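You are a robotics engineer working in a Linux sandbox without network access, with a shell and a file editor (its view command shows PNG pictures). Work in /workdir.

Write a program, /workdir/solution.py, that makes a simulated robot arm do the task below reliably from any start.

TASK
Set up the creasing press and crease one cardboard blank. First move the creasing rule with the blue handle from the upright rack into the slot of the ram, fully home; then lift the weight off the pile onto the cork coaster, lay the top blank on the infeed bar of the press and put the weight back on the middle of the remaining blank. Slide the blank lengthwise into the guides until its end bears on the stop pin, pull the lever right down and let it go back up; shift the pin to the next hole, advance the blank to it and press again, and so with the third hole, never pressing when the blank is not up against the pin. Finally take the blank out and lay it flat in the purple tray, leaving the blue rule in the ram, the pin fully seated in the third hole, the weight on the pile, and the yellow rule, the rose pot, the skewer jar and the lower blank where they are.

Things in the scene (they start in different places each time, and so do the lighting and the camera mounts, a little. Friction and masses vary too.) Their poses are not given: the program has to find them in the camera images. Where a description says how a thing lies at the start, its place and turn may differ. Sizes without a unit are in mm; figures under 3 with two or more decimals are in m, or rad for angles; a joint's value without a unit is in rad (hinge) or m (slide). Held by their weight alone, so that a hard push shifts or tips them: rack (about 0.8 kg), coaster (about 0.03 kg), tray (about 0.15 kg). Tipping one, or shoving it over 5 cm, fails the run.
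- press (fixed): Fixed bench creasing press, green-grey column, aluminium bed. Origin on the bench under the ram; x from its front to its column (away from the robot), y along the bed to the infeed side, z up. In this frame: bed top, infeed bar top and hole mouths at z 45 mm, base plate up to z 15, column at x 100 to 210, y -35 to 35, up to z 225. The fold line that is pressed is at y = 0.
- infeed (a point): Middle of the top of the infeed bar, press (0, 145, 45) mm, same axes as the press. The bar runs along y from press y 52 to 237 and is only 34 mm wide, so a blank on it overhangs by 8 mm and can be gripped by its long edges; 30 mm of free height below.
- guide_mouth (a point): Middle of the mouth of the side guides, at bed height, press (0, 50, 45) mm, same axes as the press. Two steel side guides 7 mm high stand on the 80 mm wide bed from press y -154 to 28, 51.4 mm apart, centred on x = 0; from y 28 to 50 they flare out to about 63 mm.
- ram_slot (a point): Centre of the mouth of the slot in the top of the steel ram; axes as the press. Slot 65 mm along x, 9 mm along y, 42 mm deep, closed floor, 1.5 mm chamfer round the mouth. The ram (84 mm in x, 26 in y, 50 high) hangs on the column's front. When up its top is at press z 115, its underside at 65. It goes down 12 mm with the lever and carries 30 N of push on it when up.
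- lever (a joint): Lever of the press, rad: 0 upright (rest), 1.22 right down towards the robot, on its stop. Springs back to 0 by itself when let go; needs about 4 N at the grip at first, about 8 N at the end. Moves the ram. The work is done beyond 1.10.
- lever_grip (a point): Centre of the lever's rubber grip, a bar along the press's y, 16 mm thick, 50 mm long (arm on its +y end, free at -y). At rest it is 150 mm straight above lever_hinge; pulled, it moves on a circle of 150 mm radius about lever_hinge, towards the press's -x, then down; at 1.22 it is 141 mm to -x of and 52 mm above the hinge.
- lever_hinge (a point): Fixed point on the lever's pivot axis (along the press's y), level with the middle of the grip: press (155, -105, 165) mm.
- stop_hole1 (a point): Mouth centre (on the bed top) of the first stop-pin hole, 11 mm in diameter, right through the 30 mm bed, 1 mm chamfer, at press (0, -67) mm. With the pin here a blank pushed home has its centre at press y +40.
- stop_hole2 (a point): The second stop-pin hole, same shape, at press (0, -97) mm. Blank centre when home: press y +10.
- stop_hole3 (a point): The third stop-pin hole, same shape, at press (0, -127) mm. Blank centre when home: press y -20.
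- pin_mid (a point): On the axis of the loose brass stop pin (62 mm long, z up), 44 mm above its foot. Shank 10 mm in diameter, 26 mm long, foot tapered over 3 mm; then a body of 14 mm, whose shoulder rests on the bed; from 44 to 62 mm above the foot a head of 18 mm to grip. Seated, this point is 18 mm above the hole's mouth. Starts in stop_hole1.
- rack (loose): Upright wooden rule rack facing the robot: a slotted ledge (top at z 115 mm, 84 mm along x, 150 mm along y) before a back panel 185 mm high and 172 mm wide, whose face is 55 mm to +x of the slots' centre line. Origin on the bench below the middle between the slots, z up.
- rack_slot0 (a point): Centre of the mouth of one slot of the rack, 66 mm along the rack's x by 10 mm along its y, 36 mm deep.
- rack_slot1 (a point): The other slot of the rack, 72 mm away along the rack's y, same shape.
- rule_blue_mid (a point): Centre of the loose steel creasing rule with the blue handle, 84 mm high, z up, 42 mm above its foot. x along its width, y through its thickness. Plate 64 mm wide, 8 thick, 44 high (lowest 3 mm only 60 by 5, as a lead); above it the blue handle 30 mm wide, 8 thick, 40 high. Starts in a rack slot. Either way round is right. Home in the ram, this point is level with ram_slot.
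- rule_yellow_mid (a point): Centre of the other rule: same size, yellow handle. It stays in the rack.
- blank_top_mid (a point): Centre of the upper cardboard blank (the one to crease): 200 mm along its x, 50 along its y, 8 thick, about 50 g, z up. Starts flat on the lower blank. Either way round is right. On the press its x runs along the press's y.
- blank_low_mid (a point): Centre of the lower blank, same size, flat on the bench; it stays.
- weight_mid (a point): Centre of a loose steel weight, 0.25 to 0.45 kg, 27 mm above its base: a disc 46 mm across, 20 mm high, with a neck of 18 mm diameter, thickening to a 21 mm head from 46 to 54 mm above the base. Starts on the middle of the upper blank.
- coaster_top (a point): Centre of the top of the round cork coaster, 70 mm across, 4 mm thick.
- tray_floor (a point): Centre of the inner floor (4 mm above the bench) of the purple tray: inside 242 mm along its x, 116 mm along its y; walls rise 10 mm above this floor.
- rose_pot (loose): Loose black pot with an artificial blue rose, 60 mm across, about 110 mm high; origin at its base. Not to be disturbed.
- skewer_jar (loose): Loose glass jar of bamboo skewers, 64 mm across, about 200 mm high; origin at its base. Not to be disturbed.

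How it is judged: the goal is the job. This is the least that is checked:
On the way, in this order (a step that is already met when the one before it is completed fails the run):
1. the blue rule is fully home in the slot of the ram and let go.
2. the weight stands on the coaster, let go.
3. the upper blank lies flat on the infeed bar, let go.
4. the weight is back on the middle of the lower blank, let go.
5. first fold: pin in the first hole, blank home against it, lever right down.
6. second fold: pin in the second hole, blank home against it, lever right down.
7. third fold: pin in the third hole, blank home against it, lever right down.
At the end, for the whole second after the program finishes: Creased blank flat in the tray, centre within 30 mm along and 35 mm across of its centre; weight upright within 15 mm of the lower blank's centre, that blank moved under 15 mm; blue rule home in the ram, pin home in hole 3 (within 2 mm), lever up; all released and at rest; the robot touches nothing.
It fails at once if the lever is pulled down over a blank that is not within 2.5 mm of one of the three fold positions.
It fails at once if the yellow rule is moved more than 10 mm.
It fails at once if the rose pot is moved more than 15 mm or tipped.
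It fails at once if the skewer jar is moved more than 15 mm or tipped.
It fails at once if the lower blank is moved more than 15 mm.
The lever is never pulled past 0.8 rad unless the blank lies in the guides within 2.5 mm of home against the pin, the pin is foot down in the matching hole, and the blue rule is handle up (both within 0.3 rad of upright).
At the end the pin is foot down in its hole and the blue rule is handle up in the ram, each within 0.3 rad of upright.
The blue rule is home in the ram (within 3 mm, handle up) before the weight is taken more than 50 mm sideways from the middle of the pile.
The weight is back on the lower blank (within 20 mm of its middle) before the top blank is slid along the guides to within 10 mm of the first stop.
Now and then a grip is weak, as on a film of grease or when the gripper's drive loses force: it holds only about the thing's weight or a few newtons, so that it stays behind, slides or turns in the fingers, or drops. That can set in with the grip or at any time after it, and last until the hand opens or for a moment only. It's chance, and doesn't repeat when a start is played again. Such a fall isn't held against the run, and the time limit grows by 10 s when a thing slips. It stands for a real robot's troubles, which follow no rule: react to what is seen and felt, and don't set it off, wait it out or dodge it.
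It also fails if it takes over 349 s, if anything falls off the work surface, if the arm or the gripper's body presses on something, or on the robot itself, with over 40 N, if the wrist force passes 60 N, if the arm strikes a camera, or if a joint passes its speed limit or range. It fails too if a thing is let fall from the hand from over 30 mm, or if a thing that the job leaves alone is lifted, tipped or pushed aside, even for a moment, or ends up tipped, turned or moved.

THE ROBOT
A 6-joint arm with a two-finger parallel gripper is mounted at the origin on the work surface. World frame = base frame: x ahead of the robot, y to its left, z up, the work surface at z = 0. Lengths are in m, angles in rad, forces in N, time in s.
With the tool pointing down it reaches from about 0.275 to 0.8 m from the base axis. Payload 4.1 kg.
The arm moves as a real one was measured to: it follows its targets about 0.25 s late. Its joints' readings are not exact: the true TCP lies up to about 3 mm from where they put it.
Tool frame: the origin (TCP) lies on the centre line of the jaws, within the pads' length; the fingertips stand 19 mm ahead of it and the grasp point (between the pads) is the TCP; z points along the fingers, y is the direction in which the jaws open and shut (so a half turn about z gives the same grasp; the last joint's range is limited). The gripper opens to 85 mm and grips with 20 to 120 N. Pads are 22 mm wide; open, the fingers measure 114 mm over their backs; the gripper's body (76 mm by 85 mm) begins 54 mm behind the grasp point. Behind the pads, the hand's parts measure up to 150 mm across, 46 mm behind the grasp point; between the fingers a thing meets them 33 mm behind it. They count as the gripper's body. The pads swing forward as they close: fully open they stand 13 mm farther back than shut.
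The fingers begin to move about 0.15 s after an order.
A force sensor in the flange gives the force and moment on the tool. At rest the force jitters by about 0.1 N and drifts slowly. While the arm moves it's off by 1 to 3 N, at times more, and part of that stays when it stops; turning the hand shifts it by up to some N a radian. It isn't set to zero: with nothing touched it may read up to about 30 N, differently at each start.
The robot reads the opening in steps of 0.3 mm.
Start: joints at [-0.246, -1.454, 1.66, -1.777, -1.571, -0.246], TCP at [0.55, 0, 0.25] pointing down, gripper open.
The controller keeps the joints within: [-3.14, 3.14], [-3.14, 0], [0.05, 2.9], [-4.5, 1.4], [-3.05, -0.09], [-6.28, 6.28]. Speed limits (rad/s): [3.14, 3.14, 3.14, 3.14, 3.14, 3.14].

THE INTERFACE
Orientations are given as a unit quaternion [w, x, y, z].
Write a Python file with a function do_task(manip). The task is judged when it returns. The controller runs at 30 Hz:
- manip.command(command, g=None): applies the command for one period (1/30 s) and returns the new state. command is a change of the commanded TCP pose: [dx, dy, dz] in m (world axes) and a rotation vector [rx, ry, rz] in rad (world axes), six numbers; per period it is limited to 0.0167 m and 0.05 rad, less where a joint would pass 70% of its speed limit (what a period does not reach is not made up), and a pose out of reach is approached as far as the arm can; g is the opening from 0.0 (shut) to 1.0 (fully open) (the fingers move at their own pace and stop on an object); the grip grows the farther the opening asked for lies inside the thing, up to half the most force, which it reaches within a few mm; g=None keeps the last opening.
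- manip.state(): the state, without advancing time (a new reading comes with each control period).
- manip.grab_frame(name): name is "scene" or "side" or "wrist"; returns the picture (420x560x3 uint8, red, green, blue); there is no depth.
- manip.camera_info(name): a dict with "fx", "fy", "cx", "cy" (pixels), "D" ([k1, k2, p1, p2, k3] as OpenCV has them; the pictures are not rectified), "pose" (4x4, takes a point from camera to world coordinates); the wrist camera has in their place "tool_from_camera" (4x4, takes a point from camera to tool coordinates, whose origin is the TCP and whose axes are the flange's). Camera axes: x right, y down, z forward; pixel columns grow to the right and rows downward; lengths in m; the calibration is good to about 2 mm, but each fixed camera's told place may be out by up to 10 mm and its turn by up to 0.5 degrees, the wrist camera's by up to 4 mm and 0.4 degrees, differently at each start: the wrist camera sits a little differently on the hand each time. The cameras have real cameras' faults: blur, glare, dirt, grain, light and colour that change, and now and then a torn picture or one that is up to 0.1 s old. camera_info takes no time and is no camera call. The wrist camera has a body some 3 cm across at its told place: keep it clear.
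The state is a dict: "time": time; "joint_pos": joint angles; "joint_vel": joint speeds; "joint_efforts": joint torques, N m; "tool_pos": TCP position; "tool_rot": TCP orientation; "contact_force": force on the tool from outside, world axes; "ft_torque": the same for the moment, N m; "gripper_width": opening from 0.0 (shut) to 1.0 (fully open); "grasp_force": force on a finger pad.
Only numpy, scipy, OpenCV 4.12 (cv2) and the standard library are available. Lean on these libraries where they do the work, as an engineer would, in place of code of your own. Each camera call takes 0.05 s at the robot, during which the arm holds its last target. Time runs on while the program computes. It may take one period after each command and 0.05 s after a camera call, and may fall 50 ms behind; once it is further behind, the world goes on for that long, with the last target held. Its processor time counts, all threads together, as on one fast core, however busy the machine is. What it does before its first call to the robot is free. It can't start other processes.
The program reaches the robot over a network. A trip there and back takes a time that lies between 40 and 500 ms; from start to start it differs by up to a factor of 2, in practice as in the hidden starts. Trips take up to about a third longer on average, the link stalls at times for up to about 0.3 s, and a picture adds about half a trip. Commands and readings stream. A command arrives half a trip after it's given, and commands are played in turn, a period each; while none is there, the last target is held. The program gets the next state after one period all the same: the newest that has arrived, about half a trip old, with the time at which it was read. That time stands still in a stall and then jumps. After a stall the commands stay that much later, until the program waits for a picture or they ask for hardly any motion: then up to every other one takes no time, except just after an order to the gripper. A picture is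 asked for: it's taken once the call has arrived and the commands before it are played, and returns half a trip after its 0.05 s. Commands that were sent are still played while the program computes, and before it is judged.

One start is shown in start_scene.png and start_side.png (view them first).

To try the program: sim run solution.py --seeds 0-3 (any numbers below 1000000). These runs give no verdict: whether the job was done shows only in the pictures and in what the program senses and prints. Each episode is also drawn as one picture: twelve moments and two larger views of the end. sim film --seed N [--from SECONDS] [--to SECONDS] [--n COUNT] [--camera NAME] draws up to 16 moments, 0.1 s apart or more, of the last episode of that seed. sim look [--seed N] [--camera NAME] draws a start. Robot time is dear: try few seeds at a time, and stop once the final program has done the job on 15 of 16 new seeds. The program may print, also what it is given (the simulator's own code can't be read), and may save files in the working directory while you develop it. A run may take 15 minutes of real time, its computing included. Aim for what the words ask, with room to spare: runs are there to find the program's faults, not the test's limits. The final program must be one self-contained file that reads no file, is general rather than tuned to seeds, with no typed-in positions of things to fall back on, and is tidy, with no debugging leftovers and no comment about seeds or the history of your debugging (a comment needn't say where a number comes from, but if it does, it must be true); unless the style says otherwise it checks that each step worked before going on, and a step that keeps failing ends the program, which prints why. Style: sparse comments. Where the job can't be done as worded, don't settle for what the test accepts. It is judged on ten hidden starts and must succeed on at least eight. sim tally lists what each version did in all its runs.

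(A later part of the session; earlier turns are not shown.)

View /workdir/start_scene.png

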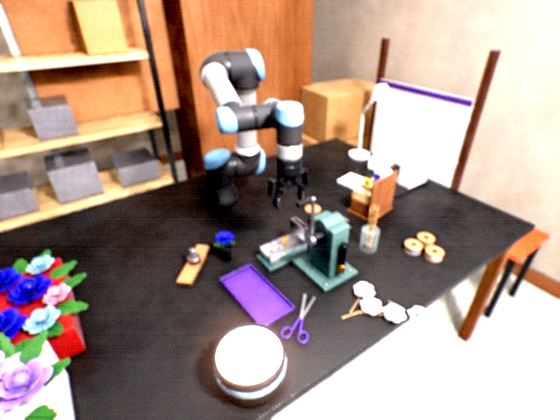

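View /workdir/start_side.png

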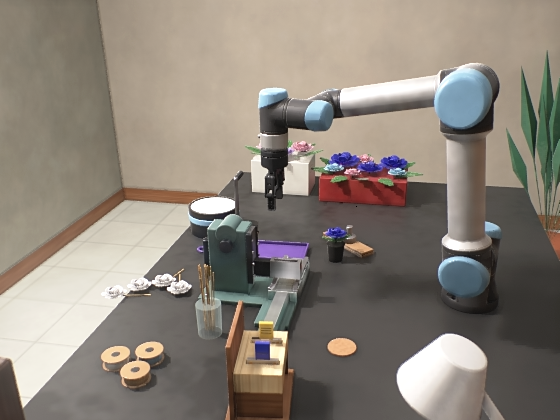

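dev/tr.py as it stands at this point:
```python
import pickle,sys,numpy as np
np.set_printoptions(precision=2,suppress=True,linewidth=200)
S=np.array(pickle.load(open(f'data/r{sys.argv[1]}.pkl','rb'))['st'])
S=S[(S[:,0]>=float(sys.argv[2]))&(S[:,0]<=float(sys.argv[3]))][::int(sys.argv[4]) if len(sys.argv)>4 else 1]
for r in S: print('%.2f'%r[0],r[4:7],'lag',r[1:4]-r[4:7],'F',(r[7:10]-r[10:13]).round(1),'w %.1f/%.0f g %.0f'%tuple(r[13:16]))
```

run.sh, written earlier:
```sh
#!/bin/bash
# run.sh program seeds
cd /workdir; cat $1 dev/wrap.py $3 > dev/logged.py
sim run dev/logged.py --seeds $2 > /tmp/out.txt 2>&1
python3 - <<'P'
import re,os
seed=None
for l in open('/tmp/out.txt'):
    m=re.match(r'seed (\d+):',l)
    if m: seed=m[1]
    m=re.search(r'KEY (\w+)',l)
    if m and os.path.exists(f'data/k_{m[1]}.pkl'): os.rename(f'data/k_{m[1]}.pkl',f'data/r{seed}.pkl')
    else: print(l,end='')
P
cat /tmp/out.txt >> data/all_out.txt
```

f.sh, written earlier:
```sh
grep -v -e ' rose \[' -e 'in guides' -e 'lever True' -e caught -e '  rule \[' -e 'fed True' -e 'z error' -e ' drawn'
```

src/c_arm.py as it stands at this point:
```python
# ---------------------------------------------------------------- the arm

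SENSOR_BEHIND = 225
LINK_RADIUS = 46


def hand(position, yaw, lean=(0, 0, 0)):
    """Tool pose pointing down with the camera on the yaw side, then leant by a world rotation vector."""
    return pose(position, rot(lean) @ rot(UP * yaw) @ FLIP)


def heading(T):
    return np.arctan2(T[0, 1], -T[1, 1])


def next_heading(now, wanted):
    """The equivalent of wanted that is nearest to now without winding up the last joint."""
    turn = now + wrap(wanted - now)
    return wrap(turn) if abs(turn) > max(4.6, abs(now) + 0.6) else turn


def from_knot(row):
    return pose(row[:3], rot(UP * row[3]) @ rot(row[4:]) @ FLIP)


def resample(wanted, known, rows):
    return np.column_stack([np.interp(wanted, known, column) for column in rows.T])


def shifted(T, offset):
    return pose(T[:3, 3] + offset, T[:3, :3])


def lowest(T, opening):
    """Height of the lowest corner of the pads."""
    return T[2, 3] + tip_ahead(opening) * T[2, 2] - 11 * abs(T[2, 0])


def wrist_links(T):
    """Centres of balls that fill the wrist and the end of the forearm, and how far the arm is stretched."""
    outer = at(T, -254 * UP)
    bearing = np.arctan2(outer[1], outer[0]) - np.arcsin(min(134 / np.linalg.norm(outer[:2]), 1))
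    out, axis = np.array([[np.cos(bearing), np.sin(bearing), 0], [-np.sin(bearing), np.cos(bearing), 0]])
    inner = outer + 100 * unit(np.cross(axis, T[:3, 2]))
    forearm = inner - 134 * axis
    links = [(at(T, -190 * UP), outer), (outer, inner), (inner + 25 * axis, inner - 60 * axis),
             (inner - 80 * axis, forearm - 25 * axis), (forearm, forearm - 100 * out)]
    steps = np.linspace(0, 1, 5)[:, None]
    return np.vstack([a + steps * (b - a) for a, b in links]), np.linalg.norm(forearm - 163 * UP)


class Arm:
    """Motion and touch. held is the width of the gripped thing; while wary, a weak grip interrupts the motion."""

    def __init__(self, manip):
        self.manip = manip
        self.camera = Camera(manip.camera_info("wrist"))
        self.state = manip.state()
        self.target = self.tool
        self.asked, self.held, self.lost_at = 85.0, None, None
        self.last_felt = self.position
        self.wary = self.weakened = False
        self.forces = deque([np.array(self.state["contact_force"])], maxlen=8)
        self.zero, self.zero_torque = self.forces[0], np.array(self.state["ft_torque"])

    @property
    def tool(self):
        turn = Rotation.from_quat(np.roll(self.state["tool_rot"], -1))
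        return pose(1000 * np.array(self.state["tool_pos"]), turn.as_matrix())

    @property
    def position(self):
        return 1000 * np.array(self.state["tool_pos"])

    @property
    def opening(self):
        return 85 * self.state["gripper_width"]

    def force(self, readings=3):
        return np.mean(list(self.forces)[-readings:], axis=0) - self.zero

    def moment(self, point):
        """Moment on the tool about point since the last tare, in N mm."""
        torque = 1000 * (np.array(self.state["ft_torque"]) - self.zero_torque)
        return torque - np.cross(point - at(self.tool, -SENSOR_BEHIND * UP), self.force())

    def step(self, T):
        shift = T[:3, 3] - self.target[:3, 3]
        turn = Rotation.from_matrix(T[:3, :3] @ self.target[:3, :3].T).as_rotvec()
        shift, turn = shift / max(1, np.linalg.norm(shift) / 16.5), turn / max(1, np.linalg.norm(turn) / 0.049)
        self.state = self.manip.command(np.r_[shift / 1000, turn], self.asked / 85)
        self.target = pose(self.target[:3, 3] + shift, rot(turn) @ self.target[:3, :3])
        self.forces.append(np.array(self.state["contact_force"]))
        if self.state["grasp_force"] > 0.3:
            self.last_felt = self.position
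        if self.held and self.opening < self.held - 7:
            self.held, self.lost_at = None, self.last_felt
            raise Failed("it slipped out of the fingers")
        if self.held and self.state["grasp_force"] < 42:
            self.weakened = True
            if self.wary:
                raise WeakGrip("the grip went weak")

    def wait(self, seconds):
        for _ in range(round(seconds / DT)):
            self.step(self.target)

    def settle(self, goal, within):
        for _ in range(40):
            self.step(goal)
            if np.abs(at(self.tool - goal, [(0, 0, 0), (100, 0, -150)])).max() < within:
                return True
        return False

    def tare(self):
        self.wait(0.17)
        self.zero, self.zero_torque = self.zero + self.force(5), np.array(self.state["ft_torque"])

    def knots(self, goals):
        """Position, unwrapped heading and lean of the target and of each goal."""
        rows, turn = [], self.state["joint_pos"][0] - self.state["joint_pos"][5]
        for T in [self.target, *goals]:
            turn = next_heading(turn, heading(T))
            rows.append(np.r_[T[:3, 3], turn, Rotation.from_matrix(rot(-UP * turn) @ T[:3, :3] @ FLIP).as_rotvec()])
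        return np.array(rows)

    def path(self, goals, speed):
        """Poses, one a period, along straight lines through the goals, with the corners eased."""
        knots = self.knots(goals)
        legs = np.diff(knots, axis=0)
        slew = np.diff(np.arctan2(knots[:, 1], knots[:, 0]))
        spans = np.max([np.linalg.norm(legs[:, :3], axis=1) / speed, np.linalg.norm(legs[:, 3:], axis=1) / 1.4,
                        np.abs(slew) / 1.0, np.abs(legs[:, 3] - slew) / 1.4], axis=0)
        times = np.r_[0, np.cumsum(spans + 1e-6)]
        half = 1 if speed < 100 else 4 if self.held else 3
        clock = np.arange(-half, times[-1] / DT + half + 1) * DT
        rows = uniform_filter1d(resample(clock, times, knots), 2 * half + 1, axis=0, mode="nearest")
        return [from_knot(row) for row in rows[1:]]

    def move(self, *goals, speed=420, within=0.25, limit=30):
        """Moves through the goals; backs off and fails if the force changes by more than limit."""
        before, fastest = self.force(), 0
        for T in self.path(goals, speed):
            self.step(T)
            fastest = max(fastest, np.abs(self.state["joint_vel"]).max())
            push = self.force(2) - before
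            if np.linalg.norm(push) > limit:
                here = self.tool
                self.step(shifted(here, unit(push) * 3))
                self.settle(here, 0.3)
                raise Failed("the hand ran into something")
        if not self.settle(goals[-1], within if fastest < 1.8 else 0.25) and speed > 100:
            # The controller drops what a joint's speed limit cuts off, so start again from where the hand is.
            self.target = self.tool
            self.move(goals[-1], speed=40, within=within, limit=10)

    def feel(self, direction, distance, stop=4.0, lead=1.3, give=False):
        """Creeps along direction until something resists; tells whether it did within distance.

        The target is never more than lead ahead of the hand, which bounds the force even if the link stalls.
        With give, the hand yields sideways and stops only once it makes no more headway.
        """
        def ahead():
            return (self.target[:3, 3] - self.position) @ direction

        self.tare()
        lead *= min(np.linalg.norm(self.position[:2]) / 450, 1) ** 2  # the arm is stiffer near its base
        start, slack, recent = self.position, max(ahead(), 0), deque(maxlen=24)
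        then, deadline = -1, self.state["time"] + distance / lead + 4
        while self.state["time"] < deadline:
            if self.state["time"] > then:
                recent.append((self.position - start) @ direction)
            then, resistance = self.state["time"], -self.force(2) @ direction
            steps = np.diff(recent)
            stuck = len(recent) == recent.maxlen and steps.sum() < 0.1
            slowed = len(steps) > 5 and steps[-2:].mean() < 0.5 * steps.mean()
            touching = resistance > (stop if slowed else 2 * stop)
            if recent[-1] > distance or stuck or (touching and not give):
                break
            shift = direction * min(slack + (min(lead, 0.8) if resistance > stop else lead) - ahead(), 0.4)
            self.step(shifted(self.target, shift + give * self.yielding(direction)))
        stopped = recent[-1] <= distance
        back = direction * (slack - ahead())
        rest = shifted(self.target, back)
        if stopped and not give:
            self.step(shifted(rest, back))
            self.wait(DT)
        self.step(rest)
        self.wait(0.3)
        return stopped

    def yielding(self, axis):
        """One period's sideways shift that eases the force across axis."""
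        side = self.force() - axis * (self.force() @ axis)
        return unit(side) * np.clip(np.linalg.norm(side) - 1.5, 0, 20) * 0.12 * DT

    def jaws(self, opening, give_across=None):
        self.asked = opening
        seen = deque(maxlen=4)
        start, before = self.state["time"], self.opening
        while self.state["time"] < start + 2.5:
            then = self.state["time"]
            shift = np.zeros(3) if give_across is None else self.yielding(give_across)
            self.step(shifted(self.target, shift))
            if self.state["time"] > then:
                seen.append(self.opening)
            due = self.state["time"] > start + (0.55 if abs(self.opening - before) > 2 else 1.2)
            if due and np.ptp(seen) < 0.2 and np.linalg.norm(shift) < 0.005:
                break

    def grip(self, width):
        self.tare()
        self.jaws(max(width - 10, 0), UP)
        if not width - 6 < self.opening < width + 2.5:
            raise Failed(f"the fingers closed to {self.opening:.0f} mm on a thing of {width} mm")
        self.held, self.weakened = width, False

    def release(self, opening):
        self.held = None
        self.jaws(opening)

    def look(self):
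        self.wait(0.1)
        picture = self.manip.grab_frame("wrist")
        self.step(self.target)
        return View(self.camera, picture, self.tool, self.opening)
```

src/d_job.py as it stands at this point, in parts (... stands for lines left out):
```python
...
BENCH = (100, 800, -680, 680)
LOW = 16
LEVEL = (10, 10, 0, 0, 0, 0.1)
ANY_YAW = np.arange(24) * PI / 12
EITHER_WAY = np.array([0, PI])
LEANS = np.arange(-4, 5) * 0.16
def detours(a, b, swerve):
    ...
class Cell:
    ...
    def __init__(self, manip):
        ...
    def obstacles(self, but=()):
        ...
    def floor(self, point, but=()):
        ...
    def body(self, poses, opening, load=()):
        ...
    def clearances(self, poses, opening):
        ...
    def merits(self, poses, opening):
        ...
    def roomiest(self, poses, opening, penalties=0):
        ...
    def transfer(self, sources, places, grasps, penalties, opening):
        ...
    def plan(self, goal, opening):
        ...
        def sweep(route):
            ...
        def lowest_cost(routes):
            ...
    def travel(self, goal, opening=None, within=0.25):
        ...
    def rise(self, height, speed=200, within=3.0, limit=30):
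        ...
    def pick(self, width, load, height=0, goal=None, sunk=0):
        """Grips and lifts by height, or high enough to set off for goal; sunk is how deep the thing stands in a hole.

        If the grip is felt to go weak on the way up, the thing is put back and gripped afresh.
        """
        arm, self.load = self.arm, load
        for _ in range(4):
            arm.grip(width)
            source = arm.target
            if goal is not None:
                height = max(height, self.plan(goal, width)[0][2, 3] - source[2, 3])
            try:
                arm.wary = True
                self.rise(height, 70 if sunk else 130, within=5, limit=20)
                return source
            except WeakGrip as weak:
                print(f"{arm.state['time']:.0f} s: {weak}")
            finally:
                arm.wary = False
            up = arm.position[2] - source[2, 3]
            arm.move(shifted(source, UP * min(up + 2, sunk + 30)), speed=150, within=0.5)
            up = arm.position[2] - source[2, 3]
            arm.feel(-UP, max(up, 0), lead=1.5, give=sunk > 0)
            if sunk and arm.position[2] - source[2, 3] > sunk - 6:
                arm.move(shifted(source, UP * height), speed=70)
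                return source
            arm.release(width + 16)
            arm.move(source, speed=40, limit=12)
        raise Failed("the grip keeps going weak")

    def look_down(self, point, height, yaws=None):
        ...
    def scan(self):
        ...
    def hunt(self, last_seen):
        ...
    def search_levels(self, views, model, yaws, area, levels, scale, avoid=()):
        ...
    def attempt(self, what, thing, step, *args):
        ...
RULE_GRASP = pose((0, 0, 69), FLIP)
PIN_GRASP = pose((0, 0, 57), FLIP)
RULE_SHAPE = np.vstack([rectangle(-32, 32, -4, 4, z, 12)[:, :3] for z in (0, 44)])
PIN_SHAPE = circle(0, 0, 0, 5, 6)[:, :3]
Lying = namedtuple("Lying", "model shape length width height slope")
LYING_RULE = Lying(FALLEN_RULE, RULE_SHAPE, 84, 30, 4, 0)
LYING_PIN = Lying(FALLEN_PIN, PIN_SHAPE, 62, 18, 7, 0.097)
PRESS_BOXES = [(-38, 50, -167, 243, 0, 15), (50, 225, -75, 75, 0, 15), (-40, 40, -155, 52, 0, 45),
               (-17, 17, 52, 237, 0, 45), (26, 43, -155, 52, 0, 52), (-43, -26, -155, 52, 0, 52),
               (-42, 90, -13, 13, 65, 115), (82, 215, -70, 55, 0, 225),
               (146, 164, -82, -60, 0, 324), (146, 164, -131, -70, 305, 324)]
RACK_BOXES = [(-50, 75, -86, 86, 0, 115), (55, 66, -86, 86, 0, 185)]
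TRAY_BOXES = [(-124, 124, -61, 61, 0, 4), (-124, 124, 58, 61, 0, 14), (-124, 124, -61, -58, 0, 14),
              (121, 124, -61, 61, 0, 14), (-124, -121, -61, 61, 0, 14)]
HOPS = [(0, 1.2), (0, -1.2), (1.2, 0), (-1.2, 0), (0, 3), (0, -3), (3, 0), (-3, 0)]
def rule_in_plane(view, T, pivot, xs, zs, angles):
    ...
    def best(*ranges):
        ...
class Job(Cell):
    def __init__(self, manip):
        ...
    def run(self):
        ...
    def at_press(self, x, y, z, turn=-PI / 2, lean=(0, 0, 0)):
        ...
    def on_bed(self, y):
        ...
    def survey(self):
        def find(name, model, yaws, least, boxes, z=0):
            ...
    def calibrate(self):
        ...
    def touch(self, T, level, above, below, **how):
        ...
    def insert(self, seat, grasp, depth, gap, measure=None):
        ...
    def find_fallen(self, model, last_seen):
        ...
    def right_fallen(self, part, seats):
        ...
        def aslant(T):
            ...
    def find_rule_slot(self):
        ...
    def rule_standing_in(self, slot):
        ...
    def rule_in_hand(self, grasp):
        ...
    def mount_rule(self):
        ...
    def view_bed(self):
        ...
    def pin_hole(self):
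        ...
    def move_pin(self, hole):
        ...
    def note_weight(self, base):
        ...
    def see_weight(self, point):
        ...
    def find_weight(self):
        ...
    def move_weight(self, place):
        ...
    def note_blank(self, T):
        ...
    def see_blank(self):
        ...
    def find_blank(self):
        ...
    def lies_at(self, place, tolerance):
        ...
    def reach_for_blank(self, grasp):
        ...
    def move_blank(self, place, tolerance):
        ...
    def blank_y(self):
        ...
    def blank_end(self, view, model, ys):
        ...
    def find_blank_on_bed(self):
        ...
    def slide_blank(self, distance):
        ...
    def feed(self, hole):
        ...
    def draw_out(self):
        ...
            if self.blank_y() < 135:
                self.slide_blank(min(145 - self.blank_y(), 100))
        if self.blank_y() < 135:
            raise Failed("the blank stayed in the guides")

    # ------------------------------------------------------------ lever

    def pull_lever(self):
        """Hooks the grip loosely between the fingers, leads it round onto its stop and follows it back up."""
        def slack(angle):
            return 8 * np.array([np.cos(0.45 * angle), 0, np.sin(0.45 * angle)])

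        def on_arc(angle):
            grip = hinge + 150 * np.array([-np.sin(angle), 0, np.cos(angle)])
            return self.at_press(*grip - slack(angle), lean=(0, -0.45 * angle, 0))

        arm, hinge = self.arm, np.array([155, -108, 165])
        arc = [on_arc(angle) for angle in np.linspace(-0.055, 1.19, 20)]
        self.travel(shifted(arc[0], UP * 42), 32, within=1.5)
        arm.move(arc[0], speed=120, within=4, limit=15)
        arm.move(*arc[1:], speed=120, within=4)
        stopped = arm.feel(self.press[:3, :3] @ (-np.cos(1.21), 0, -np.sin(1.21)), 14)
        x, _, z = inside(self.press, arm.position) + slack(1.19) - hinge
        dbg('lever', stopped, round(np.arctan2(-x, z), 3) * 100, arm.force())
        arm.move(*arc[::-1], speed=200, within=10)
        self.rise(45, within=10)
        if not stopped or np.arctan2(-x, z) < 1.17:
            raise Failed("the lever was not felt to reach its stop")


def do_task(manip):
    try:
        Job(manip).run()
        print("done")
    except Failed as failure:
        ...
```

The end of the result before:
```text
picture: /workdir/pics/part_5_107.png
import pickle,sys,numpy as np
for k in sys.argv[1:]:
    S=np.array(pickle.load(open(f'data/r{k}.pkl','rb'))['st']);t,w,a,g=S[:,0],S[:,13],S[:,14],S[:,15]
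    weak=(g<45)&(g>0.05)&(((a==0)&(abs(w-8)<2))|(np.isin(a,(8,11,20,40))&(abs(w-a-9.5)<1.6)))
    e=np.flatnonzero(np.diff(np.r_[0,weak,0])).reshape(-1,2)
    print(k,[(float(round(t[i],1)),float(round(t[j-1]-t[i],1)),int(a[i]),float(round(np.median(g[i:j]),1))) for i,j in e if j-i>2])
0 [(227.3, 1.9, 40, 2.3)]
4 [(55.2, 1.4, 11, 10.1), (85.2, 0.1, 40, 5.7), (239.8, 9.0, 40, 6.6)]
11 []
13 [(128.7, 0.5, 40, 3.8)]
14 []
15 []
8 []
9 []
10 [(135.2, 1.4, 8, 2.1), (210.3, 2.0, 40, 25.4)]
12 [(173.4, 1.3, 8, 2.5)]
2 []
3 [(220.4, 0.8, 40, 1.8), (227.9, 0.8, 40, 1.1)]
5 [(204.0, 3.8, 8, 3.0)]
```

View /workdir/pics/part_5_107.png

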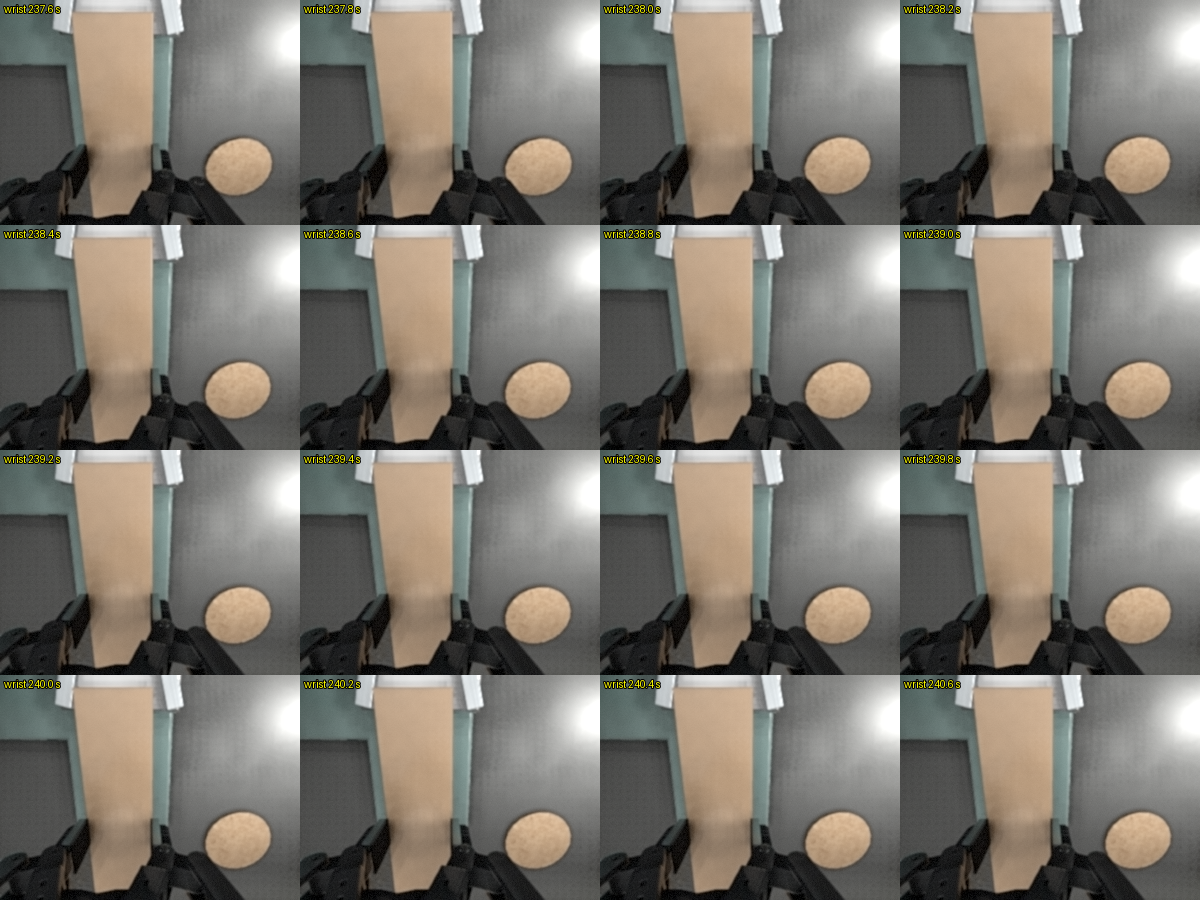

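```bash
cd /workdir && dev/run.sh /tmp/p.py 107 | bash dev/f.sh; cat > dev/peaks.py <<'E'
import pickle,sys,numpy as np
np.set_printoptions(precision=1,suppress=True,linewidth=200)
for k in sys.argv[2:]:
    S=np.array(pickle.load(open(f'data/r{k}.pkl','rb'))['st']);F=S[:,7:10]-S[:,10:13];n=np.linalg.norm(F,axis=1)
    e=np.flatnonzero(np.diff(np.r_[0,n>float(sys.argv[1]),0])).reshape(-1,2)
    for i,j in e:
        m=i+n[i:j].argmax(); print(k,'%.2f'%S[m,0],j-i,S[m,4:7],F[m],S[m,13:16])
E
python3 dev/peaks.py 17 107
```

```text
seed 107: ran (268.47 s, 4.77 s of it while the program computed)
  peaks (forces smoothed over 0.04 s; joint_speed as a share of its limit): {'wrist_N': 30.32, 'joint_speed': 0.49}
  printed:
       9.8 press [535.  -12.5] 0.03 0.93
      21.1 press [534.57  -9.97  -1.52] 0.04 0.92 [ 1.5  -1.69 -1.52]
      25.6 rack [497.5 455. ] -0.12 0.81
      25.6 tray [ 445.  -272.5] 0.04 0.87
      25.6 pile [ 407.5 -460. ] 0.2 0.93
      25.6 coaster [412.5 170. ] 0.0 0.93
      25.6 jar [642.5 345. ] 0.0 0.43
      31.4 rack [497.21 458.54  -1.44] 1.0 [ 50.66 -74.28]
    35 s: the grip went weak
      53.9 insert [0. 0.] (0, 0) True 0.35 [0.25 0.06 6.77]
      57.4 weight [ 404.9  -462.3    14.56] [-2.6 -2.3  0. ] 0.79
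      57.4 grasp [0. 0.] 72.21 73.0
      72.5 weight down True [ 0.1 -0.  45.6]
      74.9 weight [411.9  168.7    2.56] [-0.6 -1.3  0. ] 0.8
      77.7 blank [ 405.59 -461.81    6.56] [-2.24 -1.4   0.  ] 0.02 1.0
      77.7 grasp [0. 0.] 72.93 68.78
      81.8 top -0.07
      97.4 blank down True [ 0.    0.09 18.42]
     100.0 blank [530.3  136.82  43.66] [0.12 0.94 0.  ] 0.0 1.0
     101.6 weight [413.   170.1    2.56] [1.1 1.4 0. ] 0.82
     101.6 grasp [0. 0.] 73.0 73.0
    105 s: the grip went weak
     126.4 weight down True [ 0.04 -0.08 44.83]
     130.4 weight [ 405.99 -461.81    6.56] [0.4 0.  0. ] 0.75
     138.6 slid [-0.94  0.7   0.52]
     176.0 insert [0. 0.] (0, 0) True 0.09 [-0.32  1.18  7.76]
    200 s: the grip went weak
     215.2 insert [0. 0.] (0, 0) True 0.13 [-0.65  0.52  7.58]
     242.5 slid [ 0.37 -0.01 -0.06]
     248.9 slid [0.89 0.02 0.9 ]
     252.5 blank [529.91 133.64  43.66] [-0.22  0.43  0.  ] -0.01 1.0
     252.5 grasp [0. 0.] 72.98 68.3
     264.2 blank down True [ 0.08 -0.09 18.66]
     266.7 blank [ 444.92 -272.79    2.56] [-0.09 -0.29  0.  ] 0.0 1.0
    done
1 run
107 25.42 3 [531.1  89.9  62.5] [-9.6 -0.5 18.1] [-0.   0.   8.9]
107 52.93 18 [534.6 -10.1 140.8] [-10.8   1.1  18.7] [ 7.   0.  63.7]
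107 72.27 4 [412.8 170.   47.9] [-6.7 -1.6 21.7] [18.5 11.  60.2]
107 111.99 4 [413.3 170.2  53.8] [-6.  -1.4 20.3] [18.2 11.  60.3]
107 136.14 1 [529.4 136.8  59.7] [-6.9  3.4 30.9] [48.7 40.  34.9]
107 155.61 7 [ 548.8 -118.2  216.7] [27.5 -7.  -5.4] [32.2 32.  10.4]
107 162.11 141 [537.7 -77.2  86.7] [-26.8   7.6   3.9] [31.9 32.   0. ]
107 191.74 7 [ 548.8 -118.2  216.7] [26.7 -7.1 -5.3] [32.2 32.  10.4]
107 196.78 141 [ 579.2 -109.9  360. ] [-27.3   6.9   4.5] [31.9 32.   0. ]
107 231.54 7 [ 548.7 -118.2  216.6] [27.2 -7.2 -5.5] [32.2 32.  10.5]
107 238.07 150 [534.8  61.8 196.9] [-28.4   6.6   6.3] [64. 64.  0.]
107 247.35 1 [531.   90.9  59.6] [-9.7  4.4 32.5] [48.7 40.  35.2]
```

```bash
cd /workdir && python3 dev/tr.py 107 135.9 136.6 1;  python3 dev/tr.py 107 247.2 247.6 1; python3 dev/tr.py 107 150 163 6
```

```bash
cd /workdir && cat > dev/jumps.py <<'E'
import pickle,sys,numpy as np
from scipy.ndimage import median_filter
np.set_printoptions(precision=1,suppress=True,linewidth=200)
for k in sys.argv[2:]:
    S=np.array(pickle.load(open(f'data/r{k}.pkl','rb'))['st']);F=S[:,7:10]-median_filter(S[:,7:10],(61,1));n=np.linalg.norm(F,axis=1)
    e=np.flatnonzero(np.diff(np.r_[0,n>float(sys.argv[1]),0])).reshape(-1,2)
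    for i,j in e:
        m=i+n[i:j].argmax(); print(k,'%.2f'%S[m,0],j-i,S[m,4:7],F[m],S[m,13:16])
E
python3 dev/jumps.py 24 107 0 4 11 13 14 15 17
```

```text
135.91 [529.38 136.77  59.67] lag [-0.   -0.   -0.01] F [-0.1  0.1  0.2] w 64.0/40 g 0
135.94 [529.38 136.78  59.67] lag [-0.   -0.   -0.01] F [0.  0.1 0.1] w 64.0/40 g 0
135.97 [529.37 136.78  59.66] lag [ 0.   -0.01  0.  ] F [ 0.1 -0.1  0.1] w 64.0/40 g 0
136.01 [529.39 136.77  59.67] lag [-0.01 -0.   -0.01] F [0.1 0.2 0.1] w 64.0/40 g 0
136.04 [529.39 136.77  59.67] lag [-0.01 -0.   -0.01] F [ 0.1  0.2 -0. ] w 62.7/40 g 0
136.07 [529.38 136.77  59.66] lag [-0.01 -0.   -0.  ] F [-0.2  0.2 -0. ] w 58.3/40 g 0
136.11 [529.38 136.77  59.66] lag [-0. -0. -0.] F [0.1 0.2 0.1] w 53.5/40 g 0
136.14 [529.4  136.78  59.68] lag [-0.02 -0.   -0.02] F [-6.9  3.4 30.9] w 48.7/40 g 35
136.18 [529.75 136.8   60.14] lag [-0.38 -0.03 -0.48] F [-0.2  0.8  5.1] w 47.8/40 g 61
136.21 [529.72 136.8   60.11] lag [-0.35 -0.02 -0.45] F [0.5 1.  6. ] w 47.8/40 g 62
136.24 [529.72 136.8   60.11] lag [-0.35 -0.02 -0.45] F [0.4 0.8 6.1] w 47.8/40 g 62
136.28 [529.72 136.8   60.12] lag [-0.36 -0.02 -0.46] F [0.4 0.9 6.2] w 47.8/40 g 62
136.31 [529.72 136.8   60.12] lag [-0.36 -0.02 -0.46] F [0.4 0.7 6.1] w 47.8/40 g 62
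136.34 [529.72 136.8   60.11] lag [-0.36 -0.02 -0.45] F [0.4 1.  6.2] w 47.8/40 g 62
136.38 [529.72 136.8   60.12] lag [-0.33 -0.76 -0.44] F [0.5 1.  6.3] w 47.8/40 g 62
136.41 [529.72 136.8   60.11] lag [-0.3  -1.48 -0.42] F [0.3 1.  6.2] w 47.8/40 g 62
136.44 [529.72 136.79  60.11] lag [-0.27 -2.21 -0.4 ] F [0.2 0.9 6.1] w 47.8/40 g 62
136.47 [529.72 136.8   60.11] lag [-0.24 -2.95 -0.38] F [0.3 0.7 6. ] w 47.8/40 g 62
136.51 [529.72 136.79  60.11] lag [-0.22 -3.67 -0.36] F [0.4 1.  6.3] w 47.8/40 g 62
136.54 [529.74 136.73  60.12] lag [-0.21 -4.34 -0.35] F [0.5 1.6 6.1] w 47.8/40 g 62
136.57 [529.73 136.64  60.12] lag [-0.18 -4.99 -0.33] F [0.5 1.4 6.2] w 47.8/40 g 62
247.22 [531.    90.93  59.63] lag [ 0.02 -0.01 -0.  ] F [ 0.1  0.  -0.2] w 64.0/40 g 0
247.25 [531.    90.93  59.63] lag [ 0.01 -0.01 -0.  ] F [ 0.1 -0.1  0. ] w 62.7/40 g 0
247.28 [531.    90.93  59.62] lag [ 0.02 -0.01  0.  ] F [-0.3  0.  -0.3] w 58.3/40 g 0
247.32 [531.    90.93  59.62] lag [ 0.02 -0.01  0.01] F [ 0.2 -0.2 -0.2] w 53.5/40 g 0
247.35 [531.02  90.93  59.64] lag [-0.   -0.   -0.01] F [-9.7  4.4 32.5] w 48.7/40 g 35
247.38 [531.26  90.92  60.09] lag [-0.25 -0.   -0.46] F [-2.6  0.9  6.7] w 47.8/40 g 61
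247.42 [531.24  90.93  60.09] lag [-0.24  0.   -0.46] F [-2.   0.9  7.8] w 47.8/40 g 61
247.45 [531.23  90.92  60.08] lag [-0.24  0.01 -0.45] F [-2.1  0.9  7.7] w 47.8/40 g 61
247.48 [531.23  90.92  60.09] lag [-0.25  0.01 -0.46] F [-2.   0.8  7.8] w 47.8/40 g 61
247.52 [531.23  90.92  60.08] lag [-0.25  0.01 -0.45] F [-2.3  1.1  7.6] w 47.8/40 g 61
247.55 [531.24  90.93  60.09] lag [-0.26  0.01 -0.46] F [-2.   1.1  7.7] w 47.8/40 g 61
247.58 [531.23  90.92  60.08] lag [-0.34  2.34 -0.43] F [-2.   0.7  7.7] w 47.8/40 g 61
150.01 [557.58 -13.32 246.09] lag [ 0.08 -0.76 -2.43] F [-0.2  0.9  1.1] w 85.0/85 g 0
150.21 [557.64 -13.92 244.36] lag [ 0.02 -0.16 -0.7 ] F [-0.5  1.   1.2] w 85.0/85 g 0
150.61 [557.66 -14.07 243.69] lag [-0.   -0.01  1.98] F [-0.1  1.   1.4] w 85.0/85 g 0
150.81 [557.6  -14.06 244.19] lag [ 0.06 -0.01 55.47] F [-0.2  1.2  0.5] w 85.0/85 g 0
151.01 [558.01 -14.12 266.51] lag [-0.35  0.04 78.29] F [ 0.1 -0.2 -2.1] w 85.0/85 g 0
151.21 [559.12 -14.29 315.64] lag [-1.46  0.21 29.68] F [-0.3  1.6  1.3] w 85.0/85 g 0
151.41 [558.24 -14.16 338.47] lag [ 23.69 -17.46   8.63] F [-0.2  0.7  1.6] w 85.0/32 g 0
151.61 [566.57 -19.91 344.79] lag [ 81.7  -59.66   7.16] F [-2.7  2.7  0.1] w 70.7/32 g 0
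151.81 [609.56 -48.93 350.2 ] lag [ 82.63 -62.4    4.97] F [-0.4  1.  -0.2] w 41.1/32 g 0
152.01 [663.67 -87.97 354.63] lag [ 30.23 -24.59   0.66] F [1.2 0.7 0.3] w 31.9/32 g 0
152.21 [ 687.11 -106.98  354.97] lag [ 6.8  -5.58  0.32] F [ 0.4 -0.5  0.4] w 31.9/32 g 0
152.41 [ 692.51 -111.44  355.18] lag [ 1.4  -1.13  0.12] F [-0.1  1.   0.2] w 31.9/32 g 0
152.61 [ 693.63 -112.34  355.26] lag [ 0.27 -0.22 -8.53] F [-0.9  0.7 -0.1] w 31.9/32 g 0
152.81 [ 693.91 -112.55  352.3 ] lag [ -0.01  -0.02 -28.72] F [0.6 0.8 0.6] w 31.9/32 g 0
153.01 [ 694.11 -112.62  337.56] lag [ -0.21   0.06 -24.27] F [ 0.9  0.7 -0.3] w 31.9/32 g 0
153.21 [ 694.03 -112.6   321.18] lag [-0.13  0.04 -7.89] F [ 0.2 -0.2  1.1] w 31.9/32 g 0
153.41 [ 693.95 -112.58  315.09] lag [-3.47 -0.11 -1.82] F [-0.4  0.2  0.8] w 31.9/32 g 0
153.61 [ 692.95 -112.62  313.55] lag [-22.95  -0.8   -1.67] F [ 0.6  0.1 -0.4] w 31.9/32 g 0
153.81 [ 682.79 -113.16  312.96] lag [-36.19  -1.09  -6.01] F [4.8 1.1 1.2] w 31.9/32 g 2
154.01 [ 663.24 -113.99  311.16] lag [-38.98  -1.06 -12.8 ] F [4.  1.  5.4] w 31.9/32 g 2
154.21 [ 641.06 -115.01  305.27] lag [-37.49  -0.77 -18.9 ] F [4.3 0.2 4.4] w 32.2/32 g 3
154.41 [ 619.41 -115.89  295.63] lag [-34.4   -0.54 -24.37] F [4.2 0.8 5.8] w 32.2/32 g 3
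154.61 [ 599.44 -116.64  282.6 ] lag [-30.37  -0.35 -29.19] F [4.5 1.2 5.6] w 32.2/32 g 3
154.81 [ 581.77 -117.29  266.58] lag [-25.67  -0.15 -33.28] F [ 3.8 -0.5  7.7] w 32.2/32 g 3
155.01 [ 566.87 -117.86  247.95] lag [-18.67   0.15 -31.18] F [2.  0.8 6.6] w 32.2/32 g 3
155.21 [ 555.39 -118.21  228.9 ] lag [ -7.87   0.48 -13.76] F [ 2.4 -0.7  6. ] w 32.2/32 g 3
155.41 [ 550.   -118.23  219.11] lag [-2.49  0.5  -3.97] F [19.2 -4.3 -1.8] w 32.2/32 g 8
155.61 [ 548.76 -118.24  216.69] lag [-1.25  0.51 -1.55] F [27.5 -7.  -5.4] w 32.2/32 g 10
155.81 [ 548.49 -118.24  216.15] lag [-1.63  0.48 -2.73] F [ 3.5 -1.4 -0.7] w 32.2/32 g 11
156.01 [ 548.08 -118.26  215.18] lag [-1.54  0.49 -2.61] F [ 1.8 -1.2  0.1] w 32.2/32 g 10
156.21 [ 547.7  -118.27  214.27] lag [-1.52  0.49 -2.66] F [-0.1 -0.9  0.8] w 32.2/32 g 10
156.41 [ 547.31 -118.29  213.32] lag [-1.49  0.5  -2.67] F [-1.8 -0.5  1.9] w 32.2/32 g 10
156.61 [ 546.93 -118.31  212.4 ] lag [-1.47  0.51 -2.69] F [-3.   0.2  2.9] w 32.2/32 g 9
156.81 [ 546.56 -118.33  211.48] lag [-1.45  0.51 -2.7 ] F [-4.3 -0.   3.3] w 32.2/32 g 9
157.01 [ 546.19 -118.34  210.57] lag [-1.42  0.52 -2.69] F [-5.8  0.2  4. ] w 32.2/32 g 8
157.21 [ 545.84 -118.36  209.69] lag [-1.42  0.52 -2.72] F [-6.5  0.6  4.8] w 32.2/32 g 8
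157.41 [ 545.73 -118.39  209.29] lag [-1.01  0.56 -1.54] F [-6.9  1.5 10.2] w 32.2/32 g 9
157.61 [ 545.75 -118.32  209.35] lag [-1.03  0.49 -1.6 ] F [-6.1  1.5  8.5] w 32.2/32 g 9
157.81 [ 545.75 -118.32  209.36] lag [1.08 0.57 3.7 ] F [-6.1  1.5  8.4] w 32.2/32 g 9
158.01 [ 546.1  -118.29  210.36] lag [16.39  1.07 33.04] F [-6.7  0.6  4.3] w 32.2/32 g 8
158.21 [ 553.87 -118.21  225.58] lag [34.3   1.89 48.11] F [-22.7   6.7   8.7] w 32.2/32 g 2
158.41 [ 573.39 -117.91  253.25] lag [47.46  2.75 43.01] F [-21.3  10.4   5.9] w 32.2/32 g 2
158.61 [ 600.92 -117.26  279.57] lag [57.35  3.43 29.94] F [-20.4   6.3   2.2] w 32.2/32 g 3
158.81 [ 634.75 -116.36  299.7 ] lag [55.15  3.65 13.53] F [-22.6   6.8   3. ] w 32.2/32 g 2
159.01 [ 670.1  -115.03  310.39] lag [23.81  2.47  2.91] F [-23.2   6.7   2.6] w 32.2/32 g 1
159.21 [ 688.34 -113.44  312.57] lag [5.57 0.88 0.72] F [-25.3   6.4   4.5] w 31.9/32 g 0
159.41 [ 692.76 -112.74  313.17] lag [ 1.15  0.17 20.12] F [-25.1   6.8   4.8] w 31.9/32 g 0
159.61 [ 693.7  -112.59  320.83] lag [ 0.21  0.03 36.74] F [-25.6   6.9   3.4] w 31.9/32 g 0
159.81 [ 694.24 -112.7   343.14] lag [-0.33  0.14 15.15] F [-25.2   7.1   6.3] w 31.9/32 g 0
160.01 [ 694.07 -112.63  354.75] lag [-19.67   4.49   3.32] F [-25.2   6.9   4.8] w 31.9/32 g 0
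160.21 [ 687.71 -111.29  357.25] lag [-89.37  20.42  -0.08] F [-23.5   6.6   4.3] w 31.9/32 g 0
160.41 [ 644.64 -101.96  359.16] lag [-103.77   24.13   -2.67] F [-24.3   6.    4.7] w 31.9/32 g 0
160.61 [580.67 -87.52 360.14] lag [-43.69  10.58  -3.69] F [-25.6   5.1   5.7] w 31.9/32 g 0
160.81 [547.62 -79.55 358.05] lag [-10.63   2.61  -3.23] F [-26.3   6.2   3.8] w 31.9/32 g 0
161.01 [539.25 -77.5  356.42] lag [ -2.27   0.56 -45.31] F [-24.9   6.5   4.9] w 31.9/32 g 0
161.21 [538.   -77.28 337.84] lag [ -1.02   0.33 -94.73] F [-25.8   6.9   6.3] w 31.9/32 g 0
161.41 [538.8  -77.66 286.09] lag [  -1.82    0.72 -110.97] F [-24.2   6.1   6.4] w 31.9/32 g 0
161.61 [539.42 -77.93 221.52] lag [  -2.44    0.99 -114.21] F [-25.2   7.2   4.4] w 31.9/32 g 0
161.81 [539.6  -78.01 154.15] lag [ -2.62   1.07 -79.64] F [-23.1   7.9   3.9] w 31.9/32 g 0
162.01 [538.36 -77.53 100.01] lag [ -1.38   0.59 -25.5 ] F [-25.5   6.    2.9] w 31.9/32 g 0
162.21 [537.3  -77.08  80.19] lag [-0.32  0.14 -5.68] F [-25.4   6.2   3.9] w 31.9/32 g 0
162.41 [537.04 -76.97  75.66] lag [-0.06  0.03 -1.15] F [-25.7   6.8   5. ] w 31.9/32 g 0
162.61 [536.99 -76.95  74.73] lag [-0.01  0.   -0.22] F [-25.2   6.9   4.9] w 31.9/32 g 0
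162.81 [536.98 -76.94  74.55] lag [-0.   -0.   -0.04] F [0.  0.2 0.4] w 31.9/8 g 0
```

```text
107 136.14 1 [529.4 136.8  59.7] [-7.   2.7 27.9] [48.7 40.  34.9]
107 247.35 1 [531.   90.9  59.6] [-9.5  4.5 30.5] [48.7 40.  35.2]
0 111.32 1 [517.2  40.9  56.7] [-6.7  4.8 27.5] [49.  40.  27.7]
0 211.06 1 [511.  -35.3  56.6] [-7.5  6.3 25.6] [49.  40.  27.7]
0 218.82 1 [511.8 -25.8  56.6] [-6.7  6.5 25.8] [49.  40.  28.9]
11 24.45 3 [425.  -22.1  62.8] [-12.8   4.1  27.4] [-0.   0.  13.6]
11 130.73 1 [428.6  24.7  56.9] [-8.2  5.  27.6] [49.  40.  27.9]
11 240.22 1 [423.4 -40.5  57. ] [-6.8  7.2 25.5] [49.  40.  28.4]
13 25.07 1 [456.6  91.2  62.7] [-12.4   0.5  24.2] [-0.   0.  12.1]
13 87.29 1 [ 565.6 -215.9   24.5] [-6.7  4.2 25.8] [48.4 40.  43.1]
13 129.22 1 [456.8 104.7  57.2] [-10.7   7.7  39.8] [48.7 40.  41.8]
13 244.71 1 [458.6 135.1  61.7] [-8.  -0.5 28.5] [48.4 40.  43.6]
14 212.43 1 [492.1  50.5  56.8] [-11.9   4.   23.8] [48.1 40.  58.9]
15 219.01 1 [541.2  70.5  56.7] [-11.2   3.6  21.7] [48.1 40.  59.3]
```

```bash
cd /workdir && python3 - <<'E'
import sys; sys.path.insert(0,'dev')
from ed import Ed
Ed('src/c_arm.py').r("""        self.tare()
        self.jaws(max(width - 10, 0), UP)
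""","""        self.tare()
        for self.asked in np.arange(width + 7, width - 4, -0.8):
            self.step(shifted(self.target, self.yielding(UP)))
        self.jaws(max(width - 10, 0), UP)
""".replace("for self.asked in np.arange(width + 7, width - 4, -0.8):\n","for opening in np.arange(width + 7, width - 4, -0.8):\n            self.asked = opening\n")).w()
e=Ed('src/d_job.py')
e.r("arm.feel(-UP, max(up, 0), lead=1.5, give=sunk > 0)","arm.feel(-UP, max(up - 1, 0), lead=1.5, give=sunk > 0)")
e.span("    def pull_lever(self):","        if not stopped or np.arctan2(-x, z) < 1.17:",'''    def pull_lever(self):
        """Hooks the grip loosely between the fingers, leads it round onto its stop and follows it back up.

        The fingers slide ever deeper over the grip on the way down; sliding outwards, the rubber would wedge.
        """
        def on_arc(angle, depth):
            grip = hinge + 150 * np.array([-np.sin(angle), 0, np.cos(angle)])
            lean = (0, -0.45 * angle, 0)
            return self.at_press(*grip - rot(lean) @ (8, 0, depth), lean=lean)

        arm, hinge = self.arm, np.array([155, -108, 165])
        angles = np.linspace(-0.055, 1.19, 20)
        down = [on_arc(angle, 14 * (angle / angles[-1]) ** 3 - 7) for angle in angles]
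        self.travel(shifted(down[0], UP * 35), 32, within=1.5)
        arm.move(down[0], speed=120, within=4, limit=15)
        arm.move(*down[1:], speed=105, within=4)
        onward = self.press[:3, :3] @ (-np.cos(1.21), 0, -np.sin(1.21))
        stopped = arm.feel(onward, 14)
        reached = angles[-1] + (arm.position - down[-1][:3, 3]) @ onward / 150
        dbg('lever', stopped, round(reached, 3) * 100, arm.force())
        arm.move(*(on_arc(angle, 7) for angle in angles[::-1]), speed=200, within=10)
        self.rise(50, within=10)
@@''')
e.w()
E
cat dev/ed.py; grep -n -A4 "@@" src/d_job.py
for k in 'fed ' 'lever ' 'in guides' 'z error' ' top ' ; do echo "== $k"; grep -h "$k" data/all_out.txt | tail -42 | cut -c11- | tr '\n' '|' | cut -c1-2200; echo; done
for k in press rack tray rose pile coaster jar weight; do echo -n "$k: "; grep -h " $k \[" data/all_out.txt | grep -v '\]$' | awk '{print $NF}' | sort -n | head -6 | tr '\n' ' '; echo; done
```

```text
class Ed:
    def __init__(s,f): s.f=f; s.s=open(f).read()
    def r(s,a,b):
        assert s.s.count(a)==1,(s.s.count(a),a); s.s=s.s.replace(a,b); return s
    def span(s,a,b,new):
        i=s.s.index(a); j=s.s.index(b,i); s.s=s.s[:i]+new+s.s[j:]; return s
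    def w(s): open(s.f,'w').write(s.s)
764:@@        if not stopped or np.arctan2(-x, z) < 1.17:
765-            raise Failed("the lever was not felt to reach its stop")
766-
767-
768-def do_task(manip):
== fed 
 fed True -1.18 [-0.15  3.65  0.31]| fed False 0.71 [-0.22  0.15 -0.59]| fed False 0.7 [ 0.41  0.42 -0.47]| fed False 0.64 [ 0.07  0.28 -0.74]| fed False 0.65 [-0.27  0.3   0.03]| fed False 0.7 [0.23 0.46 0.17]| fed True -2.08 [ 0.43  8.82 -0.46]| fed True -2.06 [-0.3   9.42 -0.16]| fed True -2.17 [-0.07  8.34 -0.02]| fed True -0.75 [-0.53  4.34 -0.06]| fed True -0.65 [0.34 3.53 0.51]| fed True -0.83 [-0.93  4.06  0.77]| fed True -1.01 [-0.26  4.19 -0.36]| fed True -1.07 [-0.76  3.55  0.5 ]| fed True -1.12 [-0.56  3.46  0.4 ]| fed True -1.11 [ 0.17  3.3  -0.13]| fed True -1.15 [0.08 4.05 0.32]| fed True -1.21 [0.14 4.42 1.16]| fed True -0.87 [ 0.01  3.01 -0.1 ]| fed True -0.92 [0.05 3.64 0.31]| fed True -0.99 [ 0.03  3.13 -0.09]| fed True -0.75 [0.5  4.6  0.42]| fed True -0.82 [0.28 4.43 0.79]| fed True -0.86 [-0.13  3.86  1.41]| fed True -1.2 [0.34 4.29 0.6 ]| fed True -1.21 [0.47 4.61 0.09]| fed True -1.31 [ 0.05  4.54 -0.03]| fed True -1.07 [0.61 4.03 0.09]| fed True -1.13 [ 0.22  4.08 -0.12]| fed True -1.19 [0.44 3.86 0.4 ]| fed True -1.28 [0.72 4.05 0.03]| fed True -1.34 [ 0.29  4.62 -0.83]| fed True -1.39 [ 0.22  3.69 -0.54]| fed True -0.83 [-0.32  4.38  0.14]| fed True -0.9 [0.   3.72 0.12]| fed True -0.97 [-0.69  3.73  0.72]| fed True -1.12 [0.14 3.71 0.1 ]| fed True -1.12 [ 0.08  3.17 -0.59]| fed True -1.14 [ 0.08  3.36 -0.19]| fed True -1.03 [-0.39  4.46  0.09]| fed True -1.07 [-0.39  3.77  0.24]| fed True -1.15 [-0.79  3.86  1.01]|

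== lever 
 lever True 123.4 [-9.53  2.37  8.75]| lever True 123.4 [-9.25  2.02  8.72]| lever True 123.4 [-9.27  1.82  8.82]| lever True 123.3 [-6.94  1.39  8.12]| lever True 123.3 [-7.11  1.18  8.7 ]| lever True 123.3 [-6.53  1.73  9.05]| lever True 122.8 [-14.08   1.6    9.35]| lever True 122.8 [-15.5    2.79   9.58]| lever True 122.8 [-15.48   1.75   9.6 ]| lever True 122.7 [-7.55  3.31 10.01]| lever True 122.7 [-7.9   3.33 10.11]| lever True 122.7 [-7.83  2.24  9.57]| lever True 123.2 [-7.74  1.94  8.47]| lever True 123.2 [-8.19  1.93  8.46]| lever True 123.2 [-8.18  1.92  8.45]| lever True 123.0 [-6.97  2.63  8.34]| lever True 123.0 [-6.25  1.54  7.92]| lever True 122.9 [-6.44  2.16  8.92]| lever True 123.4 [-7.04  2.03  8.33]| lever True 123.4 [-7.34  1.76  9.06]| lever True 123.4 [-7.82  2.36  8.48]| lever True 122.8 [-8.47  4.43 10.23]| lever True 122.8 [-8.12  4.6  10.62]| lever True 122.8 [-8.03  3.91 10.05]| lever True 123.0 [-8.87  3.03 10.  ]| lever True 123.0 [-9.48  3.42  9.78]| lever True 123.0 [-9.28  3.34 10.14]| lever True 122.7 [-5.68  2.69  7.41]| lever True 122.7 [-6.11  2.25  7.36]| lever True 122.7 [-6.43  2.55  7.59]| lever True 122.9 [-7.58  1.08  9.44]| lever True 122.9 [-8.43  1.95  8.93]| lever True 122.9 [-8.46  2.05  8.67]| lever True 123.2 [-8.14  1.57  9.72]| lever True 123.1 [-8.19  2.02  9.27]| lever True 123.1 [-7.99  2.44  9.02]| lever True 123.5 [-7.57  2.04  8.31]| lever True 123.5 [-8.43  2.27  8.61]| lever True 123.5 [-8.47  2.42  8.5 ]| lever True 123.0 [-6.44  1.58  8.33]| lever True 123.0 [-5.74  0.84  7.82]| lever True 123.0 [-7.42  1.7   8.38]|

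== in guides
 in guides 105.0 0.91 next 0.09| in guides 40.0 0.84 next 0.21| in guides 10.0 0.84 next 0.21| in guides -20.0 0.85 next 0.06| in guides 81.5 0.91 next 0.11| in guides 144.5 0.89 next 0.08| in guides 106.5 0.8 next 0.53| in guides 39.5 0.86 next 0.02| in guides 9.5 0.87 next 0.06| in guides -20.5 0.87 next -0.06| in guides 81.0 0.85 next 0.54| in guides 144.0 0.69 next 0.13| in guides 104.0 0.6 next 0.27| in guides 39.5 0.69 next 0.32| in guides 8.5 0.45 next 0.0| in guides -21.0 0.44 next -0.0| in guides 81.5 0.68 next 0.31| in guides 144.5 0.49 next 0.09| in guides 105.5 0.9 next 0.22| in guides 40.0 0.84 next 0.03| in guides 10.0 0.82 next 0.03| in guides -20.0 0.82 next 0.05| in guides 81.0 0.91 next 0.27| in guides 143.5 0.86 next 0.22| in guides 105.0 0.88 next 0.18| in guides 40.0 0.85 next 0.11| in guides 10.0 0.85 next 0.01| in guides -20.0 0.85 next 0.05| in guides 81.5 0.84 next 0.26| in guides 144.5 0.84 next 0.21| in guides 104.0 0.88 next 0.13| in guides 40.5 0.85 next 0.0| in guides 10.5 0.8 next 0.08| in guides -19.0 0.68 next 0.07| in guides 81.0 0.85 next 0.19| in guides 144.5 0.85 next 0.05| in guides 106.0 0.89 next 0.13| in guides 39.5 0.85 next 0.03| in guides 9.5 0.85 next 0.05| in guides -20.5 0.86 next -0.05| in guides 81.0 0.9 next 0.14| in guides 143.5 0.86 next 0.16|

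== z error
 z error -0.33| z error -1.95| z error -0.42| z error 0.36| z error -0.94| z error 0.92| z error 1.0| z error -2.32| z error -0.64| z error -2.31| z error -0.7| z error -2.33| z error -0.69| z error -0.7| z error -0.71| z error 0.33| z error 0.36| z error -1.25| z error -1.19| z error 0.38| z error -1.21| z error 0.37| z error -1.21| z error -1.7| z error 0.92| z error -0.91| z error -1.28| z error -1.37| z error -1.38| z error -1.3| z error 0.08|

==  top 
 top 14.63 -1.33| top 0.2| top -0.02| top -0.27| top -0.02| top -0.09| top -0.1| top -0.09| top -1.42| top -1.43| top -0.58| top -0.01| top 0.04| top -0.31| top -2.06| top -0.28| top -2.07| top -0.27| top 0.07| top -0.05| top -0.29| top -0.23| top -0.26| top -0.26| top -0.07|

press: 0.82 0.83 0.9 0.9 0.9 0.9 
rack: 0.6 0.68 0.68 0.69 0.72 0.72 
tray: 0.78 0.78 0.81 0.82 0.83 0.83 
rose: 0.78 0.83 0.83 0.85 0.85 0.86 
pile: 0.86 0.86 0.9 0.9 0.9 0.9 
coaster: 0.73 0.73 0.89 0.89 0.89 0.91 
jar: 0.3 0.32 0.36 0.4 0.4 0.4 
weight: 0.24 0.39 0.42 0.44 0.48 0.49
```

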